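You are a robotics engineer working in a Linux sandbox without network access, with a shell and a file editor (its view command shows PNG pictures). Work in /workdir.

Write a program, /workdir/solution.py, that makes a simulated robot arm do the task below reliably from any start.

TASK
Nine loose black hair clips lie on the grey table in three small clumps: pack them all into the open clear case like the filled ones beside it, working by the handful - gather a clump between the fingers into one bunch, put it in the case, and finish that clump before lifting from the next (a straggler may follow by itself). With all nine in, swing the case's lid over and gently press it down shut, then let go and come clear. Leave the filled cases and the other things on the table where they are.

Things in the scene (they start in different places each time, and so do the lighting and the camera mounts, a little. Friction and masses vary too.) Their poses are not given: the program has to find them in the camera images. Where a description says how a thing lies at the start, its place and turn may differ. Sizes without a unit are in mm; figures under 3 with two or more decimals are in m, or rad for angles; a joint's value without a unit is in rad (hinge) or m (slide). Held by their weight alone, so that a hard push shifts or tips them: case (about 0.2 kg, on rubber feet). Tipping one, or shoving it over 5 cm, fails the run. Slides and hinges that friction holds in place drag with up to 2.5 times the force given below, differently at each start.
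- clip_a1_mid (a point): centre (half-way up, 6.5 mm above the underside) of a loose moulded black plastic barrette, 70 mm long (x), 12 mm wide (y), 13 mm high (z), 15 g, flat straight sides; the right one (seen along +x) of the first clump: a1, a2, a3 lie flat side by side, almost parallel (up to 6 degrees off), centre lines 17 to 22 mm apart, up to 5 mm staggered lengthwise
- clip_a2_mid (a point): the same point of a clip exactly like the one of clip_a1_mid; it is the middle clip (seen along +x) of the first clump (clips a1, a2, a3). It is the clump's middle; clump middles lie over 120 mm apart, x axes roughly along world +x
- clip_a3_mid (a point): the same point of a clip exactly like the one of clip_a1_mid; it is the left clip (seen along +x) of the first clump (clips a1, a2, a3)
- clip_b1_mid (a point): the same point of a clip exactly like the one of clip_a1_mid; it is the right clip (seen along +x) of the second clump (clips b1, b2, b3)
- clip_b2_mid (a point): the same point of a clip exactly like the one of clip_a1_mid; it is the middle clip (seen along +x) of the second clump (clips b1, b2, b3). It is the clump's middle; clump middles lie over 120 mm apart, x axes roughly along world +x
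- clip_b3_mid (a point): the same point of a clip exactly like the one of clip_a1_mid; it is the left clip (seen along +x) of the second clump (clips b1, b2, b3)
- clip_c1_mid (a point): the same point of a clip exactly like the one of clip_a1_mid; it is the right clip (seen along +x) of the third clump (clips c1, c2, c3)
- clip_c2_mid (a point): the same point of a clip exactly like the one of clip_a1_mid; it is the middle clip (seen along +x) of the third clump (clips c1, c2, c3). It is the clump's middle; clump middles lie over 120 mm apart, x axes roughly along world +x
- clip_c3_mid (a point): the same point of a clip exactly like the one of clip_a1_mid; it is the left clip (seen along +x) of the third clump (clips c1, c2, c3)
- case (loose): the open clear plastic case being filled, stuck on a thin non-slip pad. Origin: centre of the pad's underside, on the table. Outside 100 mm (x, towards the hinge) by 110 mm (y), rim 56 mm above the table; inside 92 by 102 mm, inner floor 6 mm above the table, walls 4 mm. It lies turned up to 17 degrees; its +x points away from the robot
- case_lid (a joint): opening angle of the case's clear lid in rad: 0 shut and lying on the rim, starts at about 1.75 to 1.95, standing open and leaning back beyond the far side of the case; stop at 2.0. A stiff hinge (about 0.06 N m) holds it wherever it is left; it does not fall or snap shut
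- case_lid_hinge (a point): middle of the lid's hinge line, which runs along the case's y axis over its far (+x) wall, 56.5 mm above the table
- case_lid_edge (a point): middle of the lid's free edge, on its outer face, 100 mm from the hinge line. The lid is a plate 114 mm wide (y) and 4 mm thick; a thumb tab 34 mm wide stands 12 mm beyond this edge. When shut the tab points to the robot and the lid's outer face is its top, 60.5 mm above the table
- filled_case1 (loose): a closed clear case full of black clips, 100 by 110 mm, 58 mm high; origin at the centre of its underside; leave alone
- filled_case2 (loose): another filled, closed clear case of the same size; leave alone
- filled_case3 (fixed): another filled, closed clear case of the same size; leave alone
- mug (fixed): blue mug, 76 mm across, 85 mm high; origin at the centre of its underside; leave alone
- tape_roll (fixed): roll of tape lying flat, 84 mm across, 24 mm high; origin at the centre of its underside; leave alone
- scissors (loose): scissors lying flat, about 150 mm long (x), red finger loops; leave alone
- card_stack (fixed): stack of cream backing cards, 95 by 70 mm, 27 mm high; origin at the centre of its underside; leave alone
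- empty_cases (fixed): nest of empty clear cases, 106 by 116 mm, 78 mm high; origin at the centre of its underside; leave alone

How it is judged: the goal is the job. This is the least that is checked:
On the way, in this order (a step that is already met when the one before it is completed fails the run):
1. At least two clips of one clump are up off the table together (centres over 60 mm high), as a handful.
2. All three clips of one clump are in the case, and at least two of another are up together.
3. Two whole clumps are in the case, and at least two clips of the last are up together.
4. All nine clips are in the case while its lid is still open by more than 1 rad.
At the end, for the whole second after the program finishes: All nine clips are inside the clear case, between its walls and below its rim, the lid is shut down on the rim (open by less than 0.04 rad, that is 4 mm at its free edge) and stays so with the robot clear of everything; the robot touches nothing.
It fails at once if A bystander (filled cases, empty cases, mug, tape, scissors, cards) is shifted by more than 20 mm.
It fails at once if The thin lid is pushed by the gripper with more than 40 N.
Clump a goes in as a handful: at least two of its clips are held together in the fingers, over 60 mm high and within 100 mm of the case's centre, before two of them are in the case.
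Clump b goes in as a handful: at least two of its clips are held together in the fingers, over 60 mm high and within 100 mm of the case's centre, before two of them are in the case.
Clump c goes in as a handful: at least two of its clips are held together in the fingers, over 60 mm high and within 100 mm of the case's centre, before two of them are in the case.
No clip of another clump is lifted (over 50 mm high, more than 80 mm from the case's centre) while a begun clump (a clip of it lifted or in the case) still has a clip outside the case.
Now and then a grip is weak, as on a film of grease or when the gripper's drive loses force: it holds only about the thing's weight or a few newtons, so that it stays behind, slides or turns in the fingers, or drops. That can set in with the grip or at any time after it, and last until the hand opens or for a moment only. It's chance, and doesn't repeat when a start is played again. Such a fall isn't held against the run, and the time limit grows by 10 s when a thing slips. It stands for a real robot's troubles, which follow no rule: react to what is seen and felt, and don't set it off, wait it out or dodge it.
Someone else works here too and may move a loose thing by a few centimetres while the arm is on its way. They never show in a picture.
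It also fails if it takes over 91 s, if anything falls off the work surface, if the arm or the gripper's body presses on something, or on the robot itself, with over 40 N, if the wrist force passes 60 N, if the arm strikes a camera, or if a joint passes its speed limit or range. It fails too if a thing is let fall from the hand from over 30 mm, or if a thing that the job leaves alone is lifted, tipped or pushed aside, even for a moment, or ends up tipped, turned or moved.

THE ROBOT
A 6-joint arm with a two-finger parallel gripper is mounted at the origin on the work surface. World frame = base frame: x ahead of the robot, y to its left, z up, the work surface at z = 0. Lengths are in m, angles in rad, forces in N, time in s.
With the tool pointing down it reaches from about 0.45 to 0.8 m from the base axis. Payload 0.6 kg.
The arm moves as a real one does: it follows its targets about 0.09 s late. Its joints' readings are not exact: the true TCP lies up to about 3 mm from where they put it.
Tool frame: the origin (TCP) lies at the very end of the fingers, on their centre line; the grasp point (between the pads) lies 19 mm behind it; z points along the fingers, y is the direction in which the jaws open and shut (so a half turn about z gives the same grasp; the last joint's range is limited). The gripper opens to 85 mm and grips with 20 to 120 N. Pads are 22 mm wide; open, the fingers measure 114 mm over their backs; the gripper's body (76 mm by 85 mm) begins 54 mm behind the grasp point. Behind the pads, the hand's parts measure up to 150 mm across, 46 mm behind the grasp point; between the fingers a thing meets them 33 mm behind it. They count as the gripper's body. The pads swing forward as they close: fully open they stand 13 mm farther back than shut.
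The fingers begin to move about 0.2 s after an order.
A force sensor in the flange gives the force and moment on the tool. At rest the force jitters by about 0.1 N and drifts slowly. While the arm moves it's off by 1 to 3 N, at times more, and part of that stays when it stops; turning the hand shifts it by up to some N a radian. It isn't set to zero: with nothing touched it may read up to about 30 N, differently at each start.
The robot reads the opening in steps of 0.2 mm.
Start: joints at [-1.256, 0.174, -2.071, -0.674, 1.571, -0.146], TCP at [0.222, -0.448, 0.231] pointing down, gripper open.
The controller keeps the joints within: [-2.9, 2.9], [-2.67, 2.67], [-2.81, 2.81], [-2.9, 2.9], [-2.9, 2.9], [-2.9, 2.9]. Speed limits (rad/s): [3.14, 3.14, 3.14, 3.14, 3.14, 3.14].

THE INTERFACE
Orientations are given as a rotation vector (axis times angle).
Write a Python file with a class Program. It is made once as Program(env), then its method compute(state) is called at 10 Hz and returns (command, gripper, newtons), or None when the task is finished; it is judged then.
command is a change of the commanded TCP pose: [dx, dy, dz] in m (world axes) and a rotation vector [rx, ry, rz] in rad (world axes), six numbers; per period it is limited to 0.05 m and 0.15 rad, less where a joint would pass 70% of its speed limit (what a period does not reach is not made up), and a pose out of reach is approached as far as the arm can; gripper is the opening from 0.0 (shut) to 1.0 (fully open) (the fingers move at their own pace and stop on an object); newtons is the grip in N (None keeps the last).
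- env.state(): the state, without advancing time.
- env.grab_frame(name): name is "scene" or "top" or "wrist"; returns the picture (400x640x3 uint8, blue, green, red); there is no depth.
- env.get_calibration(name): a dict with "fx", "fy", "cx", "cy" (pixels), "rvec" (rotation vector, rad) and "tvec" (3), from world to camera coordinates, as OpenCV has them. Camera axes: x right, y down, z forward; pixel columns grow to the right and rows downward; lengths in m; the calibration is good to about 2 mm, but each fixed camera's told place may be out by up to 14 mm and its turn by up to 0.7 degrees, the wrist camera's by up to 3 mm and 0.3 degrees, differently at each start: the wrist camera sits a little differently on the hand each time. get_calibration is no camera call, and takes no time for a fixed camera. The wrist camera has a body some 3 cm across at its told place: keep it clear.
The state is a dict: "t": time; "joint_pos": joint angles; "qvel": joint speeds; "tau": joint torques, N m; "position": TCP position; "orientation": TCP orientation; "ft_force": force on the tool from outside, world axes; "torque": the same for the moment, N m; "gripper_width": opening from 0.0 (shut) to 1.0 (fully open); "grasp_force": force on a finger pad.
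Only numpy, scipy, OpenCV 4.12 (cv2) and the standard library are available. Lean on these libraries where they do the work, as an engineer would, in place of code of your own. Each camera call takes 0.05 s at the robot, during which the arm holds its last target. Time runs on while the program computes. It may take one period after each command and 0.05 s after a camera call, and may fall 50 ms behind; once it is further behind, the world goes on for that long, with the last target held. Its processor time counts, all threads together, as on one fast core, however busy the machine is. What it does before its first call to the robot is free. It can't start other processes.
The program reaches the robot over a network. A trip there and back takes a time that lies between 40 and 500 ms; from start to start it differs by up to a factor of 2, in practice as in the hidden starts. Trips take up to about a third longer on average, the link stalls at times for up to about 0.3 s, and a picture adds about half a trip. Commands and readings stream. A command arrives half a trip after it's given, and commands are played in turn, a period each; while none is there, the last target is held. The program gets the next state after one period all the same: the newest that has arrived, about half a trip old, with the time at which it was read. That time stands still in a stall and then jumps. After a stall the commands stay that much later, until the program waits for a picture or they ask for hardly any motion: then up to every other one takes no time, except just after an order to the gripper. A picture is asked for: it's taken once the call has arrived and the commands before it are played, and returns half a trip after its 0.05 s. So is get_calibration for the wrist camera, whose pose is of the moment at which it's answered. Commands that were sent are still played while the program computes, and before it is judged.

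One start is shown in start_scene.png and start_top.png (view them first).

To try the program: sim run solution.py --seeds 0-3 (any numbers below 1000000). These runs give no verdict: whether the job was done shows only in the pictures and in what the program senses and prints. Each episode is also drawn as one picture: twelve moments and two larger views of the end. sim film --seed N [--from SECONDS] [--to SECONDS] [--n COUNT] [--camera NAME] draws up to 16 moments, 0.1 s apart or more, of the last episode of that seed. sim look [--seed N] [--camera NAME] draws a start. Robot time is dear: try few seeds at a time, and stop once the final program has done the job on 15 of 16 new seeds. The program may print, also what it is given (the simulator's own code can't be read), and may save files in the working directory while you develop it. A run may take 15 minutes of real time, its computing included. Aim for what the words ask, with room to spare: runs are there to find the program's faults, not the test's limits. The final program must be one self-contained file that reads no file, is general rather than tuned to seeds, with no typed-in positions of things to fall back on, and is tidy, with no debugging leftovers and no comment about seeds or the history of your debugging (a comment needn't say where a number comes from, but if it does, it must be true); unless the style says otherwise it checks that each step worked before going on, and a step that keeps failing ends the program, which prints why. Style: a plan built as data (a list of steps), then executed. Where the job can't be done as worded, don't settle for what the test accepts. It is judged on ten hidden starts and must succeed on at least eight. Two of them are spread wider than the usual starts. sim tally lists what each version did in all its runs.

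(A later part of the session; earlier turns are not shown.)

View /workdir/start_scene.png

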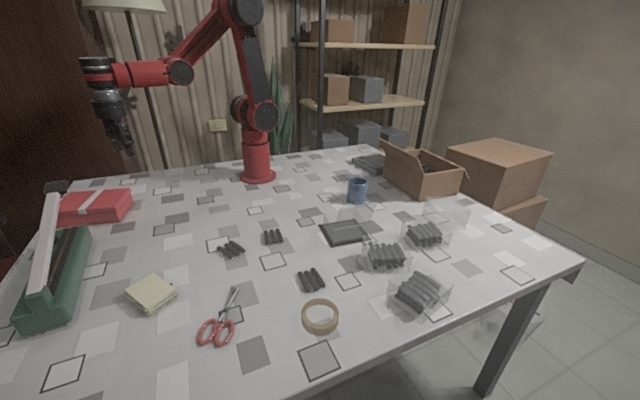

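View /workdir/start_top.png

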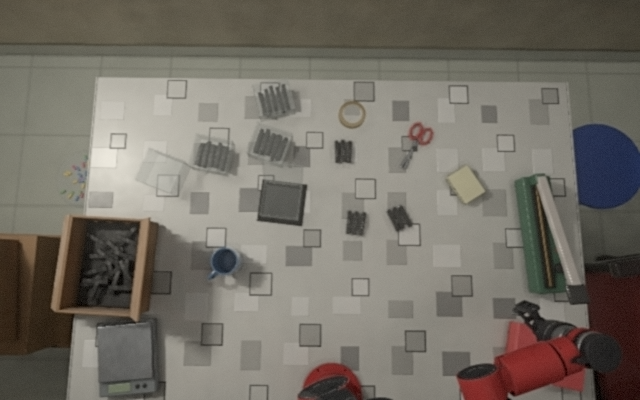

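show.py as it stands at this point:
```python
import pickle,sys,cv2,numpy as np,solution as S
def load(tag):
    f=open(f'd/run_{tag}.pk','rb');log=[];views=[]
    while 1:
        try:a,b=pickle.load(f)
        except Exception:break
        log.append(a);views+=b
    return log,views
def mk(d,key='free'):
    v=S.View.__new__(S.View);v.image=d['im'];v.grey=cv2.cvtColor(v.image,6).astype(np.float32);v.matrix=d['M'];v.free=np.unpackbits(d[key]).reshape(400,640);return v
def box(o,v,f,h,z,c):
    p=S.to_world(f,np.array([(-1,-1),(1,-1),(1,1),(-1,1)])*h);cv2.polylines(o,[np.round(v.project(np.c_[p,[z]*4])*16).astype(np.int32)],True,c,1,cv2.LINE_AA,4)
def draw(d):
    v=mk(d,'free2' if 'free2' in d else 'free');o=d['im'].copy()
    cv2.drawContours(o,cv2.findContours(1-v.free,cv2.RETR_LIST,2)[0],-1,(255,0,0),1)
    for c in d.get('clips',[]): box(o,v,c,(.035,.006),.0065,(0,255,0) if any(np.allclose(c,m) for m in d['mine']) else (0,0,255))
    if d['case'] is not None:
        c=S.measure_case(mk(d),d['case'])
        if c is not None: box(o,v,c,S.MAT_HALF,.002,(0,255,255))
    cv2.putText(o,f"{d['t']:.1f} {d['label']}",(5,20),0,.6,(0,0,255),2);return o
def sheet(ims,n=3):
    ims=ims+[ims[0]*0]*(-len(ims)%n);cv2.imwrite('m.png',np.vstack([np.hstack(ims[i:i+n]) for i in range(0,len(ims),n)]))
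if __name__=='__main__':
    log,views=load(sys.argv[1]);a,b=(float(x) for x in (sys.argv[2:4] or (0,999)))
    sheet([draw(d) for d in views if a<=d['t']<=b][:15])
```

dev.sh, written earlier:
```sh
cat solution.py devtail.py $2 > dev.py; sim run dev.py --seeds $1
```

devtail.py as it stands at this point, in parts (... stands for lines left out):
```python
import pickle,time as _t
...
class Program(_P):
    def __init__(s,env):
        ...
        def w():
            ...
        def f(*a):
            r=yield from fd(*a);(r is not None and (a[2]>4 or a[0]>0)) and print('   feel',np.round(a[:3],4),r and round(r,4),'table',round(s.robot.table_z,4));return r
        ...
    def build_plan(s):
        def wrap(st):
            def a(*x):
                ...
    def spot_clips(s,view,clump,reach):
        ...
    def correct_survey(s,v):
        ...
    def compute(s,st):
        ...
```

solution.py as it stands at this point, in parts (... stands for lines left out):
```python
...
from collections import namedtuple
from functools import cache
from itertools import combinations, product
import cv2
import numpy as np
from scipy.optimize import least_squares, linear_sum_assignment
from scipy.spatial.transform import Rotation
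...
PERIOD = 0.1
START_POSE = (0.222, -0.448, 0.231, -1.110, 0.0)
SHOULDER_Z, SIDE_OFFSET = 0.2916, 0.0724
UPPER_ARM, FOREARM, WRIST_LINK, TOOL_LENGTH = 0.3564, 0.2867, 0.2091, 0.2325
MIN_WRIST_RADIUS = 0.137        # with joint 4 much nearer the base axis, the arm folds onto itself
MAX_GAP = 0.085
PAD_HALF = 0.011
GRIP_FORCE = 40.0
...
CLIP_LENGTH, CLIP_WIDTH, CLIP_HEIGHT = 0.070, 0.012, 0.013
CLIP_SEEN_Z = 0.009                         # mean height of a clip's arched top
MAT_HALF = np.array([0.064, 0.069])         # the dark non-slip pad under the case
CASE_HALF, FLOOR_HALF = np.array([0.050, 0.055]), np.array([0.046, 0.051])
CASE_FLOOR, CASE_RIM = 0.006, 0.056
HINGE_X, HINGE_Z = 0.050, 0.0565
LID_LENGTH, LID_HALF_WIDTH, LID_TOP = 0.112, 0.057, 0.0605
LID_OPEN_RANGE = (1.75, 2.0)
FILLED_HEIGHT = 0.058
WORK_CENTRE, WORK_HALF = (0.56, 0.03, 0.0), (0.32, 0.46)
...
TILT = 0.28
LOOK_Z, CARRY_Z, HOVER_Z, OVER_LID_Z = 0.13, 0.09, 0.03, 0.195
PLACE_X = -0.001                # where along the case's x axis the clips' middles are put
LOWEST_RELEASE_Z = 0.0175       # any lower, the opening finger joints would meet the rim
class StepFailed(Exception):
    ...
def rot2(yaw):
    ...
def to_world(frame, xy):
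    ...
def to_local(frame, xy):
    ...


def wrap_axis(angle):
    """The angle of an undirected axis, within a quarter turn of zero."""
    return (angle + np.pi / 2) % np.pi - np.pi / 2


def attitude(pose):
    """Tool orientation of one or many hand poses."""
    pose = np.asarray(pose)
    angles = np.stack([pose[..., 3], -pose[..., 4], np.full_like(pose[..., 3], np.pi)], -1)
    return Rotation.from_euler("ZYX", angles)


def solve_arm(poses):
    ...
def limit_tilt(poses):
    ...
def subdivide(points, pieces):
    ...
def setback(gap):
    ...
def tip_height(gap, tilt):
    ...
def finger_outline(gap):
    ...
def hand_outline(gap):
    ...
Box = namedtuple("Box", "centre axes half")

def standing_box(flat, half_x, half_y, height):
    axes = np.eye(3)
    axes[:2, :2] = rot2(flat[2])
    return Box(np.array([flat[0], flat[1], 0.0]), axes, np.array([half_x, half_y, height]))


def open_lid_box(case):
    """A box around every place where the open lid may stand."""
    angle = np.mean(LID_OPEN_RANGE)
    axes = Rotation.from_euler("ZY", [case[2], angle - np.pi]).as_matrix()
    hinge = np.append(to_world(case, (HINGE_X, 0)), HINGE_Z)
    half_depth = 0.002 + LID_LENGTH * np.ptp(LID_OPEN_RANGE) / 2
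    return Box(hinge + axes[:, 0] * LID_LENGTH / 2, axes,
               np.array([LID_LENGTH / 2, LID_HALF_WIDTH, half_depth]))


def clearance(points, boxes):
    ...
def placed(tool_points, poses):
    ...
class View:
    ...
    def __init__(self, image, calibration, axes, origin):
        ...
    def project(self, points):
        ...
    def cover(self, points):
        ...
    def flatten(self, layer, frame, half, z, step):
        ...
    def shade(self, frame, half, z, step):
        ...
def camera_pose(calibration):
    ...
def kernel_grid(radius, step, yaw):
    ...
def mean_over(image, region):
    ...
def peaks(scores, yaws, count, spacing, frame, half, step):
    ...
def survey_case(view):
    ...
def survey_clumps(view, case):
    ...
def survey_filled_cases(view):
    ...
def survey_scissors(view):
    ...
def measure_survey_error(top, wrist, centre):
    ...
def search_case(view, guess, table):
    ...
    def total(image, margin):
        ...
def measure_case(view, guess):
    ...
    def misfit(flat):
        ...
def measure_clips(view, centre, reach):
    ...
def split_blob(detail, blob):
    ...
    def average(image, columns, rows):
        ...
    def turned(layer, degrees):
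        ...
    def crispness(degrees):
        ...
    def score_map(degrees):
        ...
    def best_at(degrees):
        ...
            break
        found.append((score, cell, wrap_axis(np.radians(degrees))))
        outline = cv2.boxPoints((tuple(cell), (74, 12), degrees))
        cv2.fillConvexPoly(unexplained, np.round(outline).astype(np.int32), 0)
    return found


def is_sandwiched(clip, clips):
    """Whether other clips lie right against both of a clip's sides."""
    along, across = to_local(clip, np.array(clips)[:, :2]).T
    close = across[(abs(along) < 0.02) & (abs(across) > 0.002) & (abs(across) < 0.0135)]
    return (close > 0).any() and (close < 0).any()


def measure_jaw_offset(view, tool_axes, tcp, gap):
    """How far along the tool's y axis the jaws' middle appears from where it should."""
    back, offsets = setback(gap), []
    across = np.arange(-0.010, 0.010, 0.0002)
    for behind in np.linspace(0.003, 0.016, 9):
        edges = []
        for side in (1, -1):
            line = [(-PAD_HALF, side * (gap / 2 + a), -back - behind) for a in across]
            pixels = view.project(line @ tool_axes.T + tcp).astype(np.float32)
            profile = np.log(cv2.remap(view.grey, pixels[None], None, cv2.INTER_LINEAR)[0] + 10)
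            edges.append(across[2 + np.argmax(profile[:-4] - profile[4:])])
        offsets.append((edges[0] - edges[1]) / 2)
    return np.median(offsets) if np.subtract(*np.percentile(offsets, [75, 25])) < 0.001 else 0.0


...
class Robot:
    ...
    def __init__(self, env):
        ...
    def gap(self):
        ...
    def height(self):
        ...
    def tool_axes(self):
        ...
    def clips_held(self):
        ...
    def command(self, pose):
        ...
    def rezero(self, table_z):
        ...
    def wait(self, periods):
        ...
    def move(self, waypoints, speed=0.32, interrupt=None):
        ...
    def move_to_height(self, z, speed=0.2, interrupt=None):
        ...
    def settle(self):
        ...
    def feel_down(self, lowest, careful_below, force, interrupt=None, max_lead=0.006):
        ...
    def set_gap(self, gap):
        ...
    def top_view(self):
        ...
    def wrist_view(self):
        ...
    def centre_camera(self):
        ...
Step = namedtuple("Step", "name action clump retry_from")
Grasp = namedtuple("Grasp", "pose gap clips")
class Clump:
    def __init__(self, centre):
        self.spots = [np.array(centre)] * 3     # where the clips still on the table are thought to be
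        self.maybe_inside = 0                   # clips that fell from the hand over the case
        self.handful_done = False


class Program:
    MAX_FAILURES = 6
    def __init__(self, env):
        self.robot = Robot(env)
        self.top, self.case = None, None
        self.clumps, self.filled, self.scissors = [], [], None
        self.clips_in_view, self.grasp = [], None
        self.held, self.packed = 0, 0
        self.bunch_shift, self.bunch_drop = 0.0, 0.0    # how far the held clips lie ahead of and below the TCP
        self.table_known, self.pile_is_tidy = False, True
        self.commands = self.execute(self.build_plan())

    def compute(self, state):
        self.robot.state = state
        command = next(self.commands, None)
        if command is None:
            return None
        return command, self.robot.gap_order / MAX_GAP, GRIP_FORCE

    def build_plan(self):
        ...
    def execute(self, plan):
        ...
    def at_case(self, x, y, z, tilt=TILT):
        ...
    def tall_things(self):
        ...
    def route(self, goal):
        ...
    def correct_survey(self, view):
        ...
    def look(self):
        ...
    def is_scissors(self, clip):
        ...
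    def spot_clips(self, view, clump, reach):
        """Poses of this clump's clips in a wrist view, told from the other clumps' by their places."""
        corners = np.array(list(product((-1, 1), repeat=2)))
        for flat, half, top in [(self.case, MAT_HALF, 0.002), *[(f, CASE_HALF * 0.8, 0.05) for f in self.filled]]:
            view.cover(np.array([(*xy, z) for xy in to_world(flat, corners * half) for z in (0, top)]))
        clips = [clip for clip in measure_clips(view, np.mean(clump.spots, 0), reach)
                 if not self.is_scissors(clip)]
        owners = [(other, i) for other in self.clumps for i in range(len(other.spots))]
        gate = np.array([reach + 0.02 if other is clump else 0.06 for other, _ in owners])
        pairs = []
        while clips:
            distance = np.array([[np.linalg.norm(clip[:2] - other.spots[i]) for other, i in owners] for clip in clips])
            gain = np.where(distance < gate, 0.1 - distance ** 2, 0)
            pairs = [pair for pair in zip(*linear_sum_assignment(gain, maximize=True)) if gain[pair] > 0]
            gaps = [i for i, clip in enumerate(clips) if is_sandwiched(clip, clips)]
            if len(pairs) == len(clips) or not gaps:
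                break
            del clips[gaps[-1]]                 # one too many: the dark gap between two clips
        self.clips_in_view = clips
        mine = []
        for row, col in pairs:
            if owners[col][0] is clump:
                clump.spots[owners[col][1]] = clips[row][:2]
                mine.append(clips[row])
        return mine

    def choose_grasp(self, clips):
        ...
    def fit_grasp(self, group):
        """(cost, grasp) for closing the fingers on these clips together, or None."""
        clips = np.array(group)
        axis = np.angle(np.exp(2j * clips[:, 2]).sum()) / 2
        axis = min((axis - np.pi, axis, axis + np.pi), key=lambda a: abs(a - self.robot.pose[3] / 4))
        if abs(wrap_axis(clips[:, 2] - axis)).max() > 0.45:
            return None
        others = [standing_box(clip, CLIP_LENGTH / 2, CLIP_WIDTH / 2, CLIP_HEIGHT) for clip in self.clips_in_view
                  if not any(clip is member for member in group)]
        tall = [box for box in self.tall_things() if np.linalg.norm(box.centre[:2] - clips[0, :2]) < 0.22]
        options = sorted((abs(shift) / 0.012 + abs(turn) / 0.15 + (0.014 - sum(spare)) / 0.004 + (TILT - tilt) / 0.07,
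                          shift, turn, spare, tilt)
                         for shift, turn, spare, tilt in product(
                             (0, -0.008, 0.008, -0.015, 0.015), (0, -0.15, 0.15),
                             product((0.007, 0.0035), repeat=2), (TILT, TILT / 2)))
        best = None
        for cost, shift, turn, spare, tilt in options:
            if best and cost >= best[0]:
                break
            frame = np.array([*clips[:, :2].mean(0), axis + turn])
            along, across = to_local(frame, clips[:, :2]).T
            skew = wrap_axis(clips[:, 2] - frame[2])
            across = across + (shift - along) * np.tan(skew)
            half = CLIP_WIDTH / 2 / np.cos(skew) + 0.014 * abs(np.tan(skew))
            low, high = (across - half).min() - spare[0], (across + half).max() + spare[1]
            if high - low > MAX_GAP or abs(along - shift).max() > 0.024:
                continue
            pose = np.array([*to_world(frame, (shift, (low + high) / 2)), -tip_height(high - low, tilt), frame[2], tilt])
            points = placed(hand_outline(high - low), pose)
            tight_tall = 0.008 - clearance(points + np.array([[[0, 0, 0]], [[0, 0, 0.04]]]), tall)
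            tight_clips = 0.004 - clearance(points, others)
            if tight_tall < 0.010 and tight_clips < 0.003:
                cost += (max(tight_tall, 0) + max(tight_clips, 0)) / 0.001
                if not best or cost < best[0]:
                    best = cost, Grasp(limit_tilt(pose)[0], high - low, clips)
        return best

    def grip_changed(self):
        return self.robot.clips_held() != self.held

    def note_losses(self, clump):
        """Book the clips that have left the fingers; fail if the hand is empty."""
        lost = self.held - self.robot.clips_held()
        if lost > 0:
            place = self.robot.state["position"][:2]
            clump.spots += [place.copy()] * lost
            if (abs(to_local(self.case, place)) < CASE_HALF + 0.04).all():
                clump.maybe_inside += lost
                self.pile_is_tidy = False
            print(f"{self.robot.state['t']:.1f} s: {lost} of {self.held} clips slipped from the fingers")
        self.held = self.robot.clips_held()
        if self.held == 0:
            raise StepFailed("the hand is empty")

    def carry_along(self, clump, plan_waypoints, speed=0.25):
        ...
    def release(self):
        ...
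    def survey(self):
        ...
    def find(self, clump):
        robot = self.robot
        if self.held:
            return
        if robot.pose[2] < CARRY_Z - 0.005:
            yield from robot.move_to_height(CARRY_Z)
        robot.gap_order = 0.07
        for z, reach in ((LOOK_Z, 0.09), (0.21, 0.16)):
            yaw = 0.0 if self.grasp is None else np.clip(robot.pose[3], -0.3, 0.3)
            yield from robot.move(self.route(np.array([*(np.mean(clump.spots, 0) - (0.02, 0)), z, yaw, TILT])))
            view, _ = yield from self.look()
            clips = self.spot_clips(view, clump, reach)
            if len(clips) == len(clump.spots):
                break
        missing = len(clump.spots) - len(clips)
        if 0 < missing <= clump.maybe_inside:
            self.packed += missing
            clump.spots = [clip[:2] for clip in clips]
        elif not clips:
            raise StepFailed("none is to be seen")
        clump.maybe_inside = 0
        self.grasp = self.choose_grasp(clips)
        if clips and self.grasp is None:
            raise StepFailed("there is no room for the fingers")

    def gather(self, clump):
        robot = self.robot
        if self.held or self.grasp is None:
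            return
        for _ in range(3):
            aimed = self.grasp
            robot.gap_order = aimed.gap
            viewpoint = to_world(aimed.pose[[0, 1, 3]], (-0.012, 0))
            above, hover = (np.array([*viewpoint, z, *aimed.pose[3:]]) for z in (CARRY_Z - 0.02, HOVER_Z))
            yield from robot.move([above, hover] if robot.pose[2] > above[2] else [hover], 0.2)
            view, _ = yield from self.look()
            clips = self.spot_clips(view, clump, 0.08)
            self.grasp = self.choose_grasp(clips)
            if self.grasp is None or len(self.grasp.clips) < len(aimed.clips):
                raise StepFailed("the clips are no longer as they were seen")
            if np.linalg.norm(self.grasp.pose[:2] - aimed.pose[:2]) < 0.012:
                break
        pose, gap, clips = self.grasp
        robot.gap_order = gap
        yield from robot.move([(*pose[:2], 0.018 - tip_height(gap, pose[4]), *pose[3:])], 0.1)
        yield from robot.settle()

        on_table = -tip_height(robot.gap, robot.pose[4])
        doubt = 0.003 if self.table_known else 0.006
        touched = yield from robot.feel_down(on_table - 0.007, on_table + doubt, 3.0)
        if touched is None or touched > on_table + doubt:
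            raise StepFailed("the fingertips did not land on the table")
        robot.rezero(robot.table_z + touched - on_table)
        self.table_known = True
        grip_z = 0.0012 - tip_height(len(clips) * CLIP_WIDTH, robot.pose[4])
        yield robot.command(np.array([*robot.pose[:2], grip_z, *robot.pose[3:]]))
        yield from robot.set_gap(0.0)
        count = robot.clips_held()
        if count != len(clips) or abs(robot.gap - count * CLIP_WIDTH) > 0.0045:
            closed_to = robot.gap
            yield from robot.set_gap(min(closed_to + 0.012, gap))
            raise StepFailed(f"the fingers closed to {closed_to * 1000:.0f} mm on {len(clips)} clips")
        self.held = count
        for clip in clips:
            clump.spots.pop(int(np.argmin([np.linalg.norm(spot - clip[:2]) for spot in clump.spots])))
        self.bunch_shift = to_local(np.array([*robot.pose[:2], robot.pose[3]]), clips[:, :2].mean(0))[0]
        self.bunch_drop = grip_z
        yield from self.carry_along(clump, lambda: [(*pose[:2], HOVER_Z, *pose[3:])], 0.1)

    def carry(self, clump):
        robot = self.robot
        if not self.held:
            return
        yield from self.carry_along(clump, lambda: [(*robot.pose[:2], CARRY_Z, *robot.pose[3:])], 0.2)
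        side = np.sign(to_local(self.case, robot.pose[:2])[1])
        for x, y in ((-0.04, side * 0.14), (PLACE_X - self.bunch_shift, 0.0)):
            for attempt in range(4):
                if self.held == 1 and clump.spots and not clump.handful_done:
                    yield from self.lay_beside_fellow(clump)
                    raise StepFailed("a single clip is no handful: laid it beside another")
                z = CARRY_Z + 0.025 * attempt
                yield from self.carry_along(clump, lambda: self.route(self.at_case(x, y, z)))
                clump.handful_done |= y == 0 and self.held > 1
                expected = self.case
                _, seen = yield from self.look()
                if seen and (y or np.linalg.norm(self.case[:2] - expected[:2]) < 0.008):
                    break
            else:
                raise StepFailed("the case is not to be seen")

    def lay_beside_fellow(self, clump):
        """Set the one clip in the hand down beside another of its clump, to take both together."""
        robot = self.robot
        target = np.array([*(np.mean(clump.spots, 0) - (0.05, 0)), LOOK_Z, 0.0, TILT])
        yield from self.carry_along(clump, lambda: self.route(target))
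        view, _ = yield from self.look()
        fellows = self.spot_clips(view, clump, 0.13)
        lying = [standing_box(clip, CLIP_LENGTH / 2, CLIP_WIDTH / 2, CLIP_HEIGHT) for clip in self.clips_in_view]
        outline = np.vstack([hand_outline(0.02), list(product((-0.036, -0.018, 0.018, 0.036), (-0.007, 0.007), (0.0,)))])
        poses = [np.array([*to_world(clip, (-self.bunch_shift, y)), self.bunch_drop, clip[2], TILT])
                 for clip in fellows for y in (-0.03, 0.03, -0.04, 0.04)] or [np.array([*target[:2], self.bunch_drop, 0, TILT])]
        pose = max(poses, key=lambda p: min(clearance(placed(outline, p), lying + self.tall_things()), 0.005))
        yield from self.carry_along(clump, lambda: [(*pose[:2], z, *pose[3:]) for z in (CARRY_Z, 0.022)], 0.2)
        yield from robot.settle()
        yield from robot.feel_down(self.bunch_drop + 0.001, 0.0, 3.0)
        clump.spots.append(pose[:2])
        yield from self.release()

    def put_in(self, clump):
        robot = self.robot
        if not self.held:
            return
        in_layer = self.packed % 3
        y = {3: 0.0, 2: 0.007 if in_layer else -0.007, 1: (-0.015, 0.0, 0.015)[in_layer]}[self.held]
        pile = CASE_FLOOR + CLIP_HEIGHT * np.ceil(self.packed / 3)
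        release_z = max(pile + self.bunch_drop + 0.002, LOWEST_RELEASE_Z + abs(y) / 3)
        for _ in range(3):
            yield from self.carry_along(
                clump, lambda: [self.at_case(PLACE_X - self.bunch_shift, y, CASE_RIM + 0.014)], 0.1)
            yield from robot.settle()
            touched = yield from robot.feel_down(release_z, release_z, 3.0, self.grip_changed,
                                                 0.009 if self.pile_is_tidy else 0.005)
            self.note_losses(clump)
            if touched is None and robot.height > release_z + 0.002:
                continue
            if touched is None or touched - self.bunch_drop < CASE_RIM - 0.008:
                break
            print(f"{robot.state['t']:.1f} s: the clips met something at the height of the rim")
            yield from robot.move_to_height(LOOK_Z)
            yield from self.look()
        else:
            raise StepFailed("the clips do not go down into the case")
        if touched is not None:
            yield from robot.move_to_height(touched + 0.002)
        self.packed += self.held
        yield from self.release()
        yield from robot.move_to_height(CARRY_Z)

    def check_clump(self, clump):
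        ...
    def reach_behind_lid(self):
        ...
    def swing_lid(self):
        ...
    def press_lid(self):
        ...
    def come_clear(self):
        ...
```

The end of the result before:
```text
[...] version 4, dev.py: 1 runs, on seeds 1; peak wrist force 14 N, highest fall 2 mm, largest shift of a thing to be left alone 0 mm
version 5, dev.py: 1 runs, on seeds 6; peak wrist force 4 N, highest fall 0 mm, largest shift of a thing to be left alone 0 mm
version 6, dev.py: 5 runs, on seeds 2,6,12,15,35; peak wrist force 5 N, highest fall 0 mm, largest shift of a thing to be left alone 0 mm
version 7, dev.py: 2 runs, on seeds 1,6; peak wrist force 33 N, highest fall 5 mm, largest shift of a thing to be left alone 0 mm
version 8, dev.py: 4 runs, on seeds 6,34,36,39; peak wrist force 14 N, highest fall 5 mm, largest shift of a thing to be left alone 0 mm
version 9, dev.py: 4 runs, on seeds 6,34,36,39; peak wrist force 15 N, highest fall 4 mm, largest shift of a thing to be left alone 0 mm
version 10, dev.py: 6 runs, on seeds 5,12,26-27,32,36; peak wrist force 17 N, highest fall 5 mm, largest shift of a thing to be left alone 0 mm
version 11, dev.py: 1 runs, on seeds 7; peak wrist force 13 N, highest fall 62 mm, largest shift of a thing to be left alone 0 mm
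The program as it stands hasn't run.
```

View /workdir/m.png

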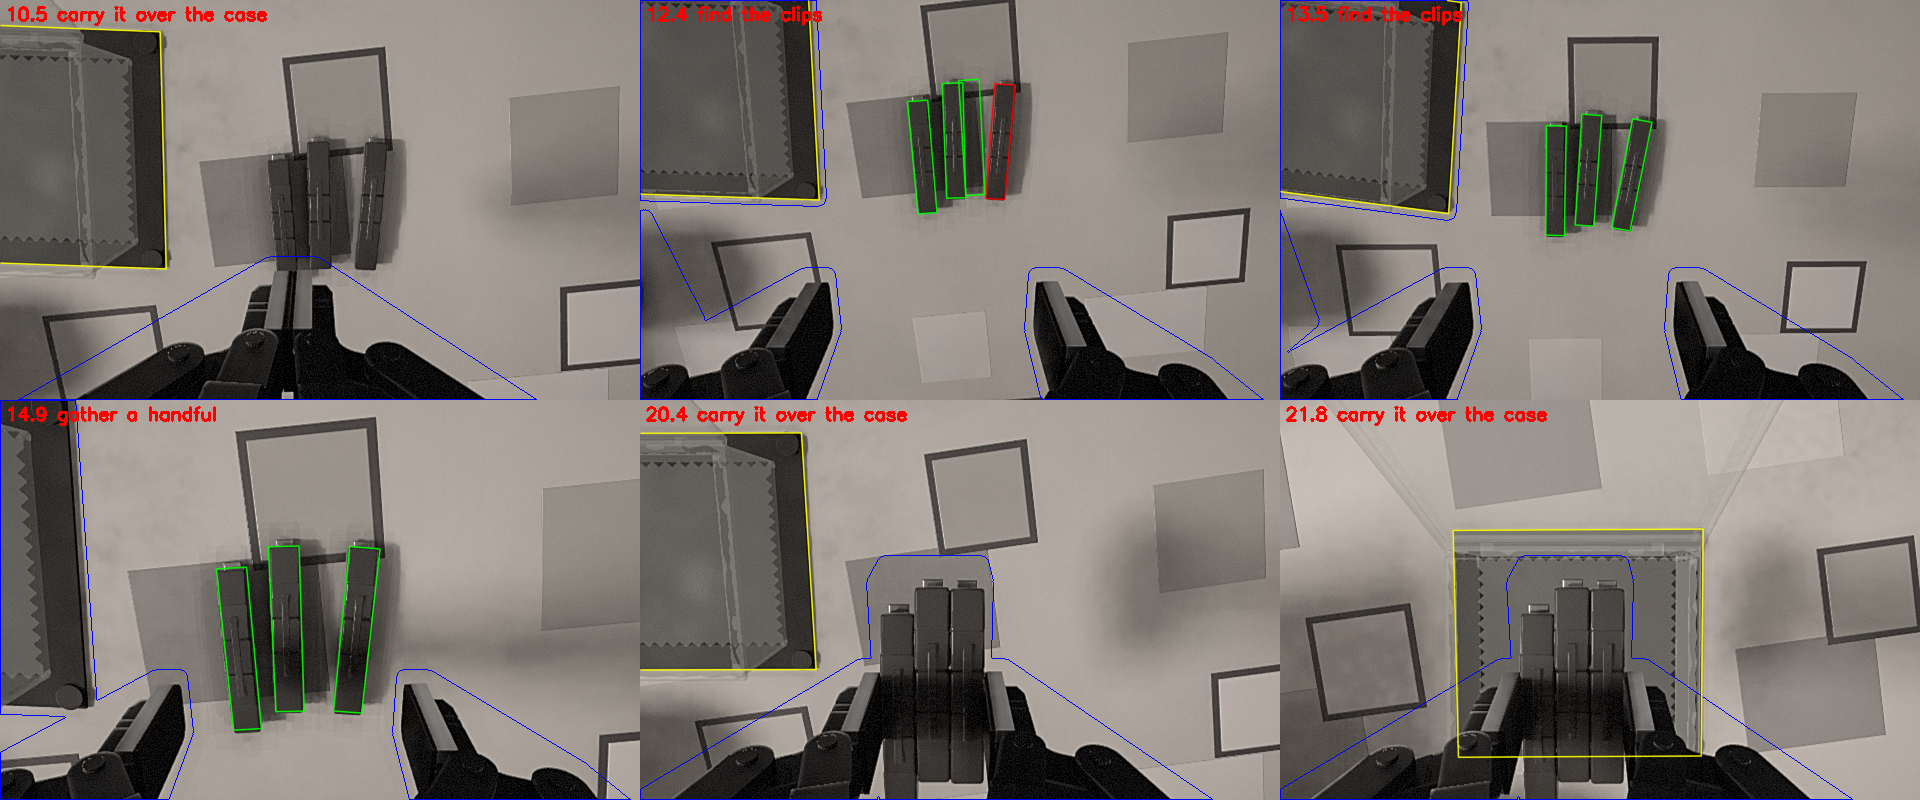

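```bash
cd /workdir; python3 - <<'E'
s=open('solution.py').read()
def rep(a,b):
    global s
    assert s.count(a)==1,(s.count(a),a)
    s=s.replace(a,b)
def span(a,b,new):
    global s
    i=s.index(a);j=s.index(b,i);s=s[:i]+new+s[j:]
span("def is_sandwiched","def measure_jaw_offset",'''def touches_another(clip, clips):
    """Whether another clip lies right against one of a clip's sides."""
    along, across = abs(to_local(clip, np.array(clips)[:, :2])).T
    return ((along < 0.02) & (across > 0.002) & (across < 0.0135)).any()


''')
span("            gaps = [i for i","        self.clips_in_view = clips",'''            surplus = set(range(len(clips))) - {row for row, _ in pairs}
            doubtful = [i for i, clip in enumerate(clips) if touches_another(clip, clips)]
            if not surplus or not doubtful or max(doubtful) < min(surplus):
                break
            del clips[max(doubtful)]            # one too many: the least clear is a neighbour's shadow
''')
rep('''def open_lid_box''','''def clip_box(clip):
    return standing_box(clip, CLIP_LENGTH / 2, CLIP_WIDTH / 2, CLIP_HEIGHT)


def open_lid_box''')
rep('''def attitude(pose)''','''def common_axis(clips):
    """The mean direction of some clips, or None if they are not roughly parallel."""
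    axis = np.angle(np.exp(2j * clips[:, 2]).sum()) / 2
    return axis if abs(wrap_axis(clips[:, 2] - axis)).max() < 0.45 else None


def attitude(pose)''')
span("        axis = np.angle(np.exp(2j * clips[:, 2]).sum()) / 2\n        axis = min","        tall = [box","""        axis = common_axis(clips)
        if axis is None or np.ptp(clips[:, :2] @ rot2(axis)[:, 0]) > MAX_STAGGER:
            return None
        axis = min((axis - np.pi, axis, axis + np.pi), key=lambda a: abs(a - self.robot.pose[3] / 4))
        others = [clip_box(clip) for clip in self.clips_in_view if not any(clip is member for member in group)]
""")
rep("(0, -0.008, 0.008, -0.015, 0.015)","(0, 0.005, -0.006, -0.012)")
rep("if high - low > MAX_GAP or abs(along - shift).max() > 0.024:","if high - low > MAX_GAP:")
rep("PLACE_X = ","MAX_STAGGER = 0.014             # a bunch staggered by more than this is too long for the case\nPLACE_X = ")
rep("""        self.bunch_shift = to_local(np.array([*robot.pose[:2], robot.pose[3]]), clips[:, :2].mean(0))[0]
        self.bunch_drop = grip_z
""","""        along = to_local(robot.pose[[0, 1, 3]], clips[:, :2])[:, 0]
        self.bunch_shift, self.bunch_drop = (along.min() + along.max()) / 2, grip_z
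""")
rep("""        self.robot.state = state
""","""        self.robot.state = state
        if state["grasp_force"] > 1 and not self.grip_changed():
            self.last_held_at = np.array(state["position"][:2])
""")
rep("        self.held, self.packed = 0, 0\n","        self.held, self.packed, self.last_held_at = 0, 0, None\n")
rep("""            place = self.robot.state["position"][:2]
            clump.spots += [place.copy()] * lost
            if (abs(to_local(self.case, place)) < CASE_HALF + 0.04).all():""","""            clump.spots += [self.last_held_at] * lost
            if (abs(to_local(self.case, self.last_held_at)) < CASE_HALF + 0.04).all():""")
rep("""        self.held = count
""","""        self.held, self.last_held_at = count, robot.pose[:2].copy()
""")
rep("""            self.packed += missing
""","""            print(f"{robot.state['t']:.1f} s: {missing} fell over the case and are not outside it: counted as in")
            self.packed += missing
""")
rep("""        if clips and self.grasp is None:
            raise StepFailed("there is no room for the fingers")
""","""        if not clips or self.grasp and len(self.grasp.clips) == len(clips):
            return
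        drag = self.plan_squaring(clips) or (self.grasp is None and self.plan_freeing(clips))
        if drag and (clump.drags < 3 or self.grasp is None):
            clump.drags += 1
            yield from self.drag(clump, *drag)
            raise StepFailed("they could not be gathered as they lay: slid one along the table")
""")
rep("        self.handful_done = False\n","        self.handful_done = False\n        self.drags = 0\n")
rep('''    def grip_changed(self):''','''    @staticmethod
    def plan_squaring(clips):
        """(clip, where to press it, shift) that brings a clip sticking out of a row in line, or None."""
        clips = np.array(clips)
        axis = common_axis(clips)
        if axis is None:
            return None
        along, across = (clips[:, :2] @ rot2(axis)).T
        if np.ptp(along) <= MAX_STAGGER or np.ptp(across) > 0.06:
            return None
        worst = abs(along - np.median(along)).argmax()
        ahead = along[worst] - np.delete(along, worst).mean()
        forward = rot2(axis)[:, 0]
        return clips[worst], clips[worst, :2] + forward * np.sign(ahead) * 0.012, -forward * ahead

    def plan_freeing(self, clips):
        """The same for making room for the fingers: away from a wall, or else out of a tangle."""
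        for clip in clips:
            for flat in [self.case, *self.filled]:
                local = to_local(flat, clip[:2])
                away = rot2(flat[2]) @ (local - np.clip(local, -CASE_HALF, CASE_HALF))
                distance = np.linalg.norm(away)
                if 0.015 < distance < 0.055:
                    return clip, clip[:2], away * (0.085 / distance - 1)
        top, forward = clips[0], rot2(clips[0][2])[:, 0]
        ahead = (top[:2] - np.mean(clips, 0)[:2]) @ forward
        return top, top[:2], forward * (0.06 if ahead > 0 else -0.06)

    def drag(self, clump, clip, point, shift):
        """Slide a clip over the table under the tips of the shut fingers."""
        robot = self.robot
        outline, tall = hand_outline(0), self.tall_things()

        def room(pose):
            return clearance(placed(outline, [pose, pose + (*shift, 0, 0, 0)]), tall)

        pose = max((np.array([*point, CLIP_HEIGHT, clip[2] + turn, tilt])
                    for tilt in (0, TILT) for turn in (0, np.pi / 2, -np.pi / 2) if abs(clip[2] + turn) < 2),
                   key=lambda option: min(room(option), 0.008))
        if room(pose) < 0.002:
            raise StepFailed("there is no room for the fingers")
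        robot.gap_order = 0.0
        yield from robot.move([(*point, z, *pose[3:]) for z in (CARRY_Z, 0.032)], 0.2)
        yield from robot.settle()
        unloaded = robot.state["ft_force"]
        touched = yield from robot.feel_down(0.004, CLIP_HEIGHT + 0.001, 3.0, max_lead=0.005)
        if touched is None:
            raise StepFailed("the fingers missed the clip")
        yield from robot.move_to_height(touched - 0.0006)
        yield from robot.move([robot.pose + (*shift, 0, 0, 0)], 0.05,
                              lambda: np.linalg.norm(robot.state["ft_force"] - unloaded) > 25)
        yield from robot.wait(1)
        clump.take_spot(clip)
        clump.spots.append(clip[:2] + shift)

    def grip_changed(self):''')
rep("""            clump.spots.pop(int(np.argmin([np.linalg.norm(spot - clip[:2]) for spot in clump.spots])))
""","""            clump.take_spot(clip)
""")
rep("""        self.drags = 0
""","""        self.drags, self.put_back = 0, False

    def take_spot(self, clip):
        del self.spots[int(np.argmin([np.linalg.norm(spot - clip[:2]) for spot in self.spots]))]
""")
span("        lying = [standing_box","        outline = np.vstack([hand_outline(0.02)","        lying = [clip_box(clip) for clip in self.clips_in_view]\n")
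span("        yield from self.carry_along(clump, lambda: [(*pose[:2], z, *pose[3:]) for z in (CARRY_Z, 0.022)]","    def put_in",'''        yield from self.set_down(clump, pose, 0.025)

    def set_down(self, clump, pose, feel_from):
        """Lay what the hand holds on the table."""
        robot = self.robot
        above, low = (np.array([*pose[:2], z, *pose[3:]]) for z in (CARRY_Z, feel_from))
        yield from self.carry_along(clump, lambda: self.route(above) + [low], 0.2)
        yield from robot.settle()
        touched = yield from robot.feel_down(self.bunch_drop + 0.001, self.bunch_drop + 0.002, 3.0)
        if touched is not None:
            yield from robot.move_to_height(touched + 0.002)
        clump.spots += [pose[:2]] * self.held
        yield from self.release()

''')
span("        for _ in range(3):\n            yield from self.carry_along(\n","        if touched is not None:\n            yield from robot.move_to_height(touched + 0.002)\n        self.packed",'''        yield from self.carry_along(
            clump, lambda: [self.at_case(PLACE_X - self.bunch_shift, y, CASE_RIM + 0.014)], 0.1)
        yield from robot.settle()
        lead = 0.009 if self.pile_is_tidy else 0.006
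        touched = yield from robot.feel_down(release_z, release_z, 3.0, self.grip_changed, lead)
        while touched is None and self.grip_changed():
            yield from robot.wait(2)
            self.note_losses(clump)
            touched = yield from robot.feel_down(release_z, release_z, 3.0, self.grip_changed)
        if touched is not None and touched - self.bunch_drop > CASE_RIM - 0.006 and not clump.put_back:
            clump.put_back = True
            yield from robot.move_to_height(CARRY_Z)
            yield from self.set_down(clump, self.grasp.pose, 0.04)
            raise StepFailed("the bunch caught at the height of the rim: laid it back to grip it afresh")
''')
rep("""        if touched is not None:
            yield from robot.move_to_height(touched + 0.002)
        self.packed""","""        if touched is not None:
            self.pile_is_tidy = False
            yield from robot.move_to_height(touched + 0.002)
        self.packed""")
open('solution.py','w').write(s)
E
cat > stag.py <<'E'

_D=Program
class Program(_D):
    n=0
    def find(s,clump):
        if not hasattr(clump,'done'):
            clump.done=True
            yield from super().find(clump)
            c=sorted(s.grasp.clips,key=lambda c:c[1]);k=[(1,.03,0),(0,-.025,0),(0,0,-.035)][s.n];s.n+=1
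            yield from s.drag(clump,c[k[0]],c[k[0]][:2],rot2(c[k[0]][2])@k[1:])
        yield from super().find(clump)
E
bash dev.sh 9 stag.py
```

```text
seed 9: stopped at 4.13 s: the program stopped with an error, or used up its computing time (4.13 s, 0.32 s of it while the program computed)
  peaks (forces smoothed over 0.04 s; joint_speed as a share of its limit): {'wrist_N': 1.58, 'joint_speed': 0.44}
  printed:
    Traceback (most recent call last):
      File "/workdir/dev.py", line 1172, in compute
        r=super().compute(st);s.log.append((st,s.robot.pose.copy(),s.label,s.robot.table_z))
      File "/workdir/dev.py", line 676, in compute
        command = next(self.commands, None)
      File "/workdir/dev.py", line 703, in execute
        yield from step.action() if step.clump is None else step.action(self.clumps[step.clump])
      File "/workdir/dev.py", line 1159, in a
        try: yield from st.action(*x)
             ^^^^^^^^^^^^^^^^^^^^^^^^
      File "/workdir/dev.py", line 1185, in find
        yield from s.drag(clump,c[k[0]],c[k[0]][:2],rot2(c[k[0]][2])@k[1:])
      File "/workdir/dev.py", line 885, in drag
        touched = yield from robot.feel_down(0.004, CLIP_HEIGHT + 0.001, 3.0, max_lead=0.005)
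                             ~~~~~~~~~~~~~~~^^^^^^^^^^^^^^^^^^^^^^^^^^^^^^^^^^^^^^^^^^^^^^^^^
    TypeError: Program.__init__.<locals>.f() got an unexpected keyword argument 'max_lead'
    tag 7159
    survey err [-0.016 -0.006  0.   ] cam [ 0.0844  0.0053 -0.1415]
seed 9 drawn, picture: /workdir/pics/film_28_9.png
1 run
```

```bash
cd /workdir; sed -i 's/def f(\*a):/def f(*a,**k):/; s/yield from fd(\*a)/yield from fd(*a,**k)/' devtail.py; bash dev.sh 9 stag.py; python3 - <<'E'
from show import *
sheet([draw(d) for d in load(7159)[1] if d['label'][:3] in('fin',)][:15])
E
```

View /workdir/m.png

```text
seed 9: stopped at 91.01 s: out of time (91.01 s, 2.49 s of it while the program computed)
  peaks (forces smoothed over 0.04 s; joint_speed as a share of its limit): {'wrist_N': 15.66, 'joint_speed': 0.49}; upsets: ['case was moved 22 mm at 22.5 s']
  printed:
    tag 7159
    survey err [-0.016 -0.006  0.   ] cam [ 0.0844  0.0053 -0.1415]
       feel [0.004 0.014 3.   ] 0.0114 table 0.0
       feel [0.004 0.014 3.   ] 0.0113 table 0.0
    14.1 s, clump 1: find the clips: they could not be gathered as they lay: slid one along the table
    [15.9-21.1] gather a handful gap=34.5 case=[0.388 0.236 0.1  ] grasp=[ 0.4792 -0.0206 -0.0055 -0.2909  0.28  ] 0.064 n=3
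    [24.6-28.3] put it in gap=40.5 case=[0.3688 0.2244 0.0752]
       feel [0.004 0.014 3.   ] 0.0112 table 0.0
       feel [0.004 0.014 3.   ] 0.0112 table 0.0
    41.1 s, clump 2: find the clips: they could not be gathered as they lay: slid one along the table
    [42.9-48.1] gather a handful gap=34.5 case=[0.3688 0.2244 0.0752] grasp=[ 0.5257 -0.1383 -0.0057  0.4829  0.28  ] 0.064 n=3
    [52.0-55.5] put it in gap=40.5 case=[0.3689 0.2244 0.0717]
       feel [0.004 0.014 3.   ] 0.011 table -0.0
    [64.3-69.3] gather a handful gap=22.5 case=[0.3689 0.2244 0.0717] grasp=[ 0.6311 -0.2007 -0.0022 -0.0436  0.28  ] 0.047 n=2
    [74.1-77.1] put it in gap=28.5 case=[0.3688 0.2244 0.0739]
    77.1 s, clump 3: see that the clump is finished: 1 of its clips are not yet in the case
    [79.7-84.2] gather a handful gap=10.6 case=[0.3688 0.2244 0.0739] grasp=[ 0.6364 -0.2621  0.0002  0.0873  0.28  ] 0.026 n=1
    [89.0-90.9] put it in gap=16.6 case=[0.369  0.2244 0.073 ]
seed 9 drawn, picture: /workdir/pics/film_29_9.png
1 run
```

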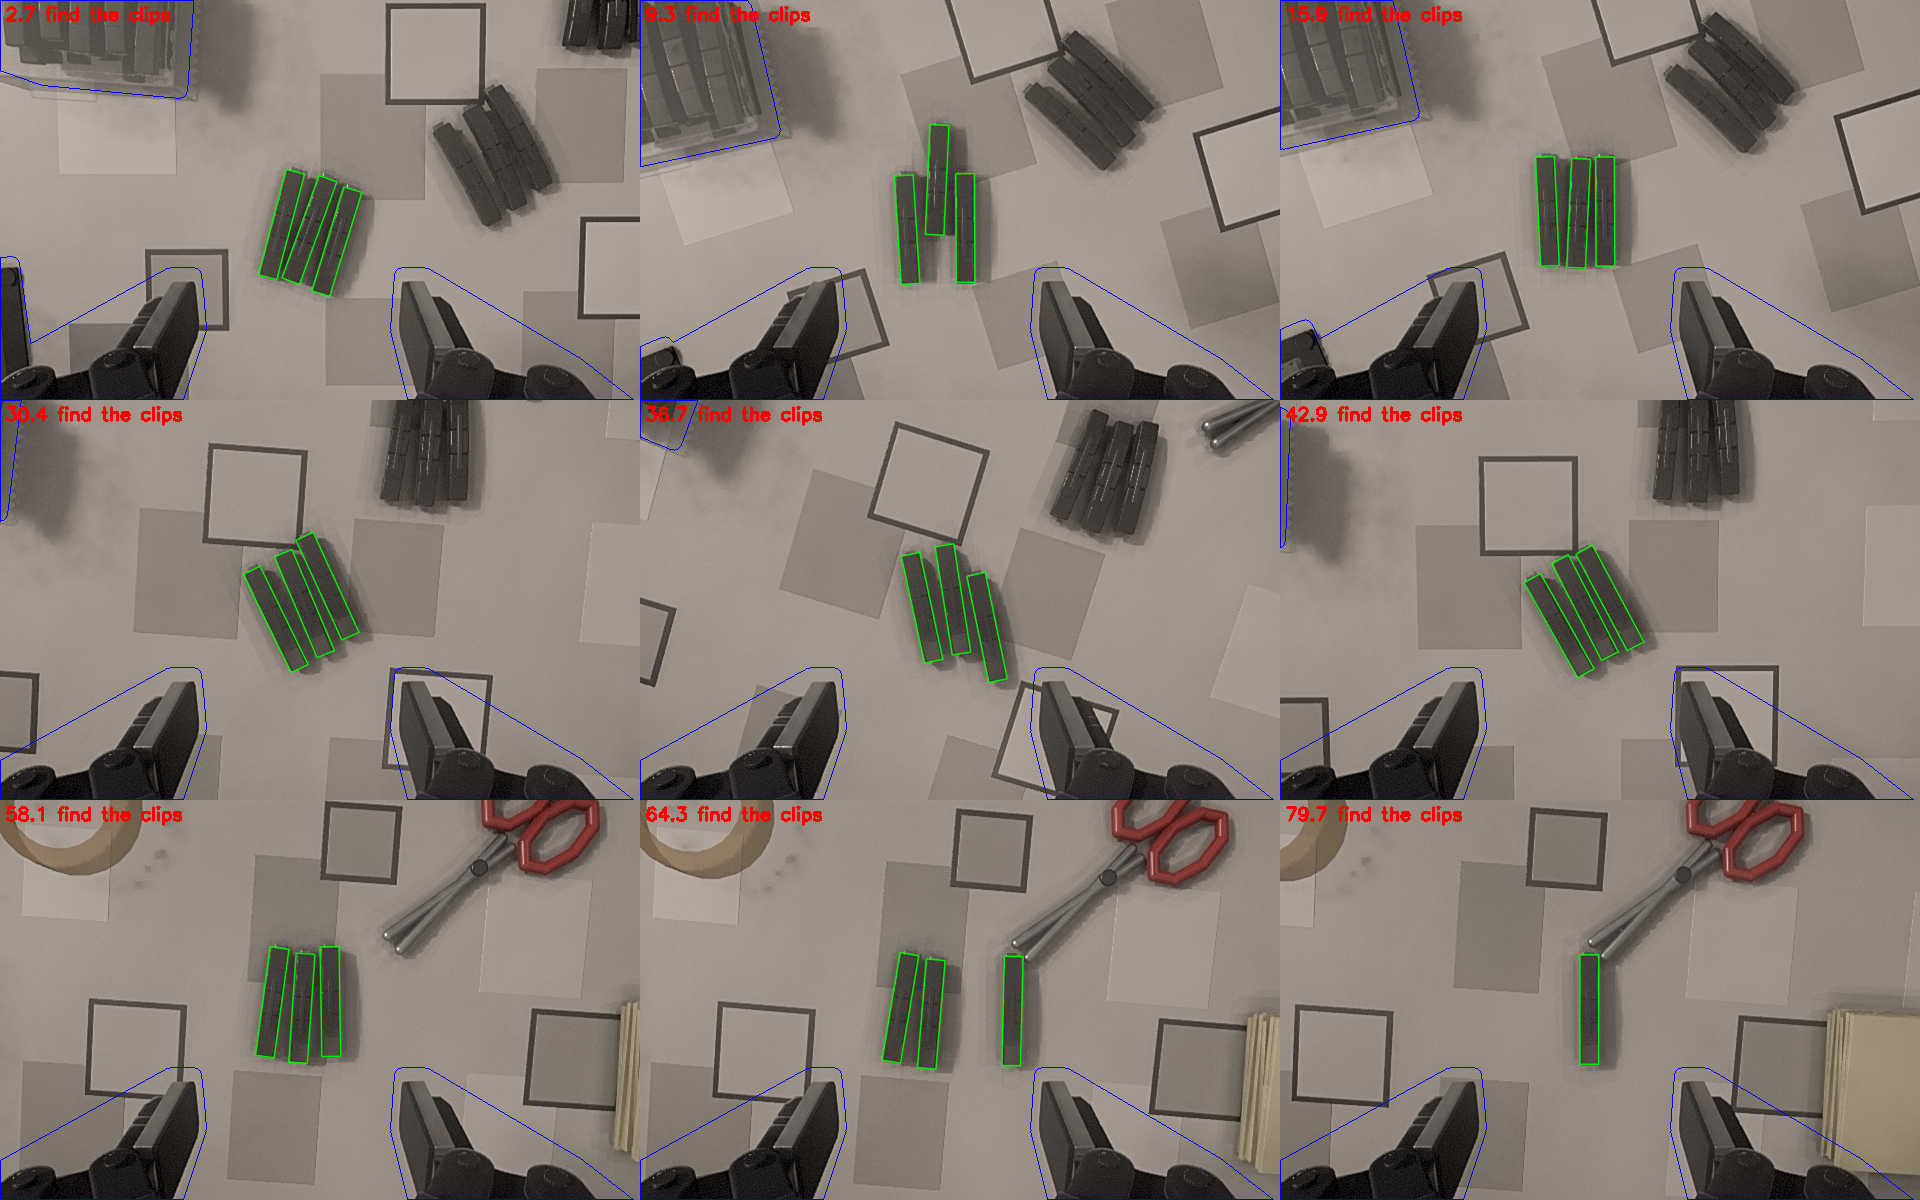

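```bash
cd /workdir; python3 - <<'E'
s=open('solution.py').read()
def span(a,b,new):
    global s
    i=s.index(a);j=s.index(b,i);s=s[:i]+new+s[j:]
span("    @staticmethod\n    def plan_squaring","    def plan_freeing",'''    @staticmethod
    def plan_squaring(clips):
        """(clip, where to press it, shift) that brings a stray clip into line with the rest, or None."""
        clips = np.array(clips)
        axis = common_axis(clips)
        if axis is None or len(clips) < 2:
            return None
        local = clips[:, :2] @ rot2(axis)
        excess = np.maximum(abs(local - np.median(local, 0)) - (0.003, 0.02), 0)
        stray = np.linalg.norm(excess, axis=1).argmax()
        rest = np.delete(local, stray, 0) - local[stray]
        beside = rest[abs(rest[:, 1]).argmin(), 1]
        shift = np.array([rest[:, 0].mean(), beside - np.clip(beside, -0.018, 0.018)])
        if abs(beside) < 0.010 or not 0.008 < np.linalg.norm(shift) < 0.1:
            return None
        press = np.array([-np.clip(shift[0], -0.012, 0.012) if shift[1] == 0 else 0, 0])
        return clips[stray], clips[stray, :2] + rot2(axis) @ press, rot2(axis) @ shift

''')
open('solution.py','w').write(s)
E
cat > drop.py <<'E'

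_D=Program
class Program(_D):
    left=0;did=()
    def compute(s,st):
        r=super().compute(st)
        if r is None: return r
        if s.packed not in s.did and s.held==3 and s.label[:3] in('car','put') and TRIG(s,abs(to_local(s.case,s.robot.pose[:2])[1])):
            s.did+=(s.packed,);s.left=3;print('DROP at',round(st['t'],1),to_local(s.case,s.robot.pose[:2]),s.robot.pose[2])
        if s.left:
            s.left-=1;return r[0],(0.0345+0.003)/MAX_GAP,r[2]
        return r
E
mk(){ cat drop.py > drop_x.py; echo "TRIG=lambda s,y: $1" >> drop_x.py; }
mk "s.packed==6 and y<0.33"; bash dev.sh 10 drop_x.py
mk "y<0.005"; bash dev.sh 11,14 drop_x.py
mk "s.packed==3 and y<0.138"; bash dev.sh 13 drop_x.py
```

```text
seed 10: ran (56.41 s, 1.5 s of it while the program computed)
  peaks (forces smoothed over 0.04 s; joint_speed as a share of its limit): {'wrist_N': 15.9, 'joint_speed': 0.42}
  printed:
    tag 3109
    survey err [-0.004  0.002  0.   ] cam [ 0.0844  0.0034 -0.1415]
    [3.0-9.1] gather a handful gap=34.5 case=[0.5747 0.13   0.2047] grasp=[ 0.4738 -0.0098 -0.0061  0.2735  0.28  ] 0.066 n=3
    [12.4-16.1] put it in gap=40.5 case=[0.5757 0.131  0.197 ]
    [17.9-23.0] gather a handful gap=34.3 case=[0.5757 0.131  0.197 ] grasp=[ 0.4701 -0.1293 -0.005  -0.2444  0.28  ] 0.062 n=3
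    DROP at 29.3 [-0.0008  0.    ] 0.021521460184645944
    [26.2-30.6] put it in gap=40.3 case=[0.5757 0.1311 0.1994]
    [32.6-38.0] gather a handful gap=34.5 case=[0.5757 0.1311 0.1994] grasp=[ 0.5997 -0.2124 -0.0056  0.448   0.28  ] 0.064 n=3
    [41.5-44.7] put it in gap=40.5 case=[0.5757 0.1312 0.1996]
    [44.7-48.2] get behind the lid gap=0.0 case=[0.5754 0.1314 0.2037]
       feel [0.053 0.062 5.   ] 0.059 table -0.0002
    55.0 s: 9 clips packed and the lid shut.
seed 10 drawn, picture: /workdir/pics/film_30_10.png
1 run
seed 11: ran (35.38 s, 1.78 s of it while the program computed)
  peaks (forces smoothed over 0.04 s; joint_speed as a share of its limit): {'wrist_N': 13.17, 'joint_speed': 0.38}
  printed:
    tag 6984
    survey err [0.01 0.   0.  ] cam [ 0.0844  0.0056 -0.1415]
    [2.9-8.5] gather a handful gap=34.3 case=[ 0.542  0.33  -0.3  ] grasp=[ 0.4638  0.0086 -0.0066 -0.192   0.28  ] 0.068 n=3
    DROP at 11.5 [-0.0005  0.    ] 0.09000000000000001
    12.7 s: 3 of 3 clips slipped from the fingers
    [12.1-12.7] put it in gap=0.0 case=[ 0.5461  0.3284 -0.2799]
    12.7 s, clump 1: put it in: the hand is empty
    15.3 s: 2 fell over the case and are not outside it: counted as in
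    [15.3-18.1] gather a handful gap=25.9 case=[ 0.5452  0.3292 -0.2797]
    18.1 s, clump 1: gather a handful: the clips are no longer as they were seen
    22.1 s, clump 1: find the clips: none is to be seen
    24.5 s, clump 1: find the clips: none is to be seen
    26.7 s, clump 1: find the clips: none is to be seen
    29.0 s, clump 1: find the clips: none is to be seen
    31.2 s, clump 1: find the clips: none is to be seen
    33.5 s, clump 1: find the clips: none is to be seen
    Giving up: 'clump 1: find the clips' keeps failing.
seed 14: ran (55.72 s, 1.95 s of it while the program computed)
  peaks (forces smoothed over 0.04 s; joint_speed as a share of its limit): {'wrist_N': 17.13, 'joint_speed': 0.44}
  printed:
    tag 4062
    survey err [-0.002 -0.014  0.   ] cam [ 0.0844  0.0058 -0.1415]
    [3.3-9.4] gather a handful gap=34.5 case=[ 0.518  0.188 -0.2  ] grasp=[ 0.5988 -0.0034 -0.0058 -0.6807  0.28  ] 0.065 n=3
    DROP at 12.5 [-0.0005  0.    ] 0.09000000000000001
    13.6 s: 3 of 3 clips slipped from the fingers
    [13.1-13.6] put it in gap=0.0 case=[ 0.5231  0.1913 -0.1887]
    13.6 s, clump 1: put it in: the hand is empty
    15.6 s: 3 fell over the case and are not outside it: counted as in
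    [15.6-15.6] gather a handful gap=70.0 case=[ 0.5223  0.1913 -0.1884]
    [15.6-15.6] put it in gap=70.0 case=[ 0.5223  0.1913 -0.1884]
    [18.1-23.5] gather a handful gap=34.5 case=[ 0.5223  0.1913 -0.1884] grasp=[ 0.6922 -0.1443 -0.0057  0.1978  0.28  ] 0.064 n=3
    DROP at 27.0 [-0.0018 -0.    ] 0.09000000000000001
    28.2 s: 3 of 3 clips slipped from the fingers
    [27.6-28.2] put it in gap=0.0 case=[ 0.5228  0.1916 -0.1915]
    28.2 s, clump 2: put it in: the hand is empty
    30.5 s: 3 fell over the case and are not outside it: counted as in
    [30.5-30.5] gather a handful gap=70.0 case=[ 0.5218  0.1915 -0.1901]
    [30.5-30.5] put it in gap=70.0 case=[ 0.5218  0.1915 -0.1901]
    [32.6-37.9] gather a handful gap=34.3 case=[ 0.5218  0.1915 -0.1901] grasp=[ 0.464  -0.2007 -0.0063 -0.1629  0.28  ] 0.067 n=3
    DROP at 41.1 [-0.0005 -0.    ] 0.09000000000000001
    42.2 s: 3 of 3 clips slipped from the fingers
    [41.6-42.2] put it in gap=4.3 case=[ 0.5224  0.1917 -0.1914]
    42.2 s, clump 3: put it in: the hand is empty
    44.6 s: 3 fell over the case and are not outside it: counted as in
    [44.6-44.6] gather a handful gap=70.0 case=[ 0.5217  0.1915 -0.1909]
    [44.6-44.6] put it in gap=70.0 case=[ 0.5217  0.1915 -0.1909]
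    [44.6-47.9] get behind the lid gap=0.0 case=[ 0.5221  0.1913 -0.1929]
       feel [0.053 0.062 5.   ] 0.059 table -0.0
    54.3 s: 9 clips packed and the lid shut.
seed 11 drawn, picture: /workdir/pics/film_32_11.png
seed 14 drawn, picture: /workdir/pics/film_32_14.png
2 run
seed 13: ran (59.83 s, 1.52 s of it while the program computed)
  peaks (forces smoothed over 0.04 s; joint_speed as a share of its limit): {'wrist_N': 15.58, 'joint_speed': 0.47}; upsets: ['case was moved 32 mm at 10.1 s']
  printed:
    tag 7059
    survey err [-0.016 -0.01   0.   ] cam [ 0.0844  0.005  -0.1415]
    [2.9-8.9] gather a handful gap=34.5 case=[0.532 0.252 0.1  ] grasp=[ 0.4717 -0.048  -0.0062  0.4829  0.28  ] 0.066 n=3
    DROP at 16.6 [-0.0004 -0.    ] 0.0175
    [13.3-17.9] put it in gap=40.5 case=[0.5152 0.2228 0.0928]
    [20.1-26.1] gather a handful gap=34.5 case=[0.5152 0.2228 0.0928] grasp=[ 0.6683 -0.0997 -0.0048 -0.4131  0.28  ] 0.061 n=3
    [30.2-34.0] put it in gap=40.5 case=[0.5153 0.223  0.0954]
    [35.9-41.1] gather a handful gap=34.5 case=[0.5153 0.223  0.0954] grasp=[ 0.5566 -0.1436 -0.006  -0.1629  0.28  ] 0.066 n=3
    [44.8-48.0] put it in gap=40.5 case=[0.5152 0.223  0.0925]
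    [48.0-51.4] get behind the lid gap=0.0 case=[0.5149 0.2223 0.0974]
       feel [0.053 0.062 5.   ] 0.059 table -0.0002
    58.3 s: 9 clips packed and the lid shut.
seed 13 drawn, picture: /workdir/pics/film_33_13.png
1 run
```

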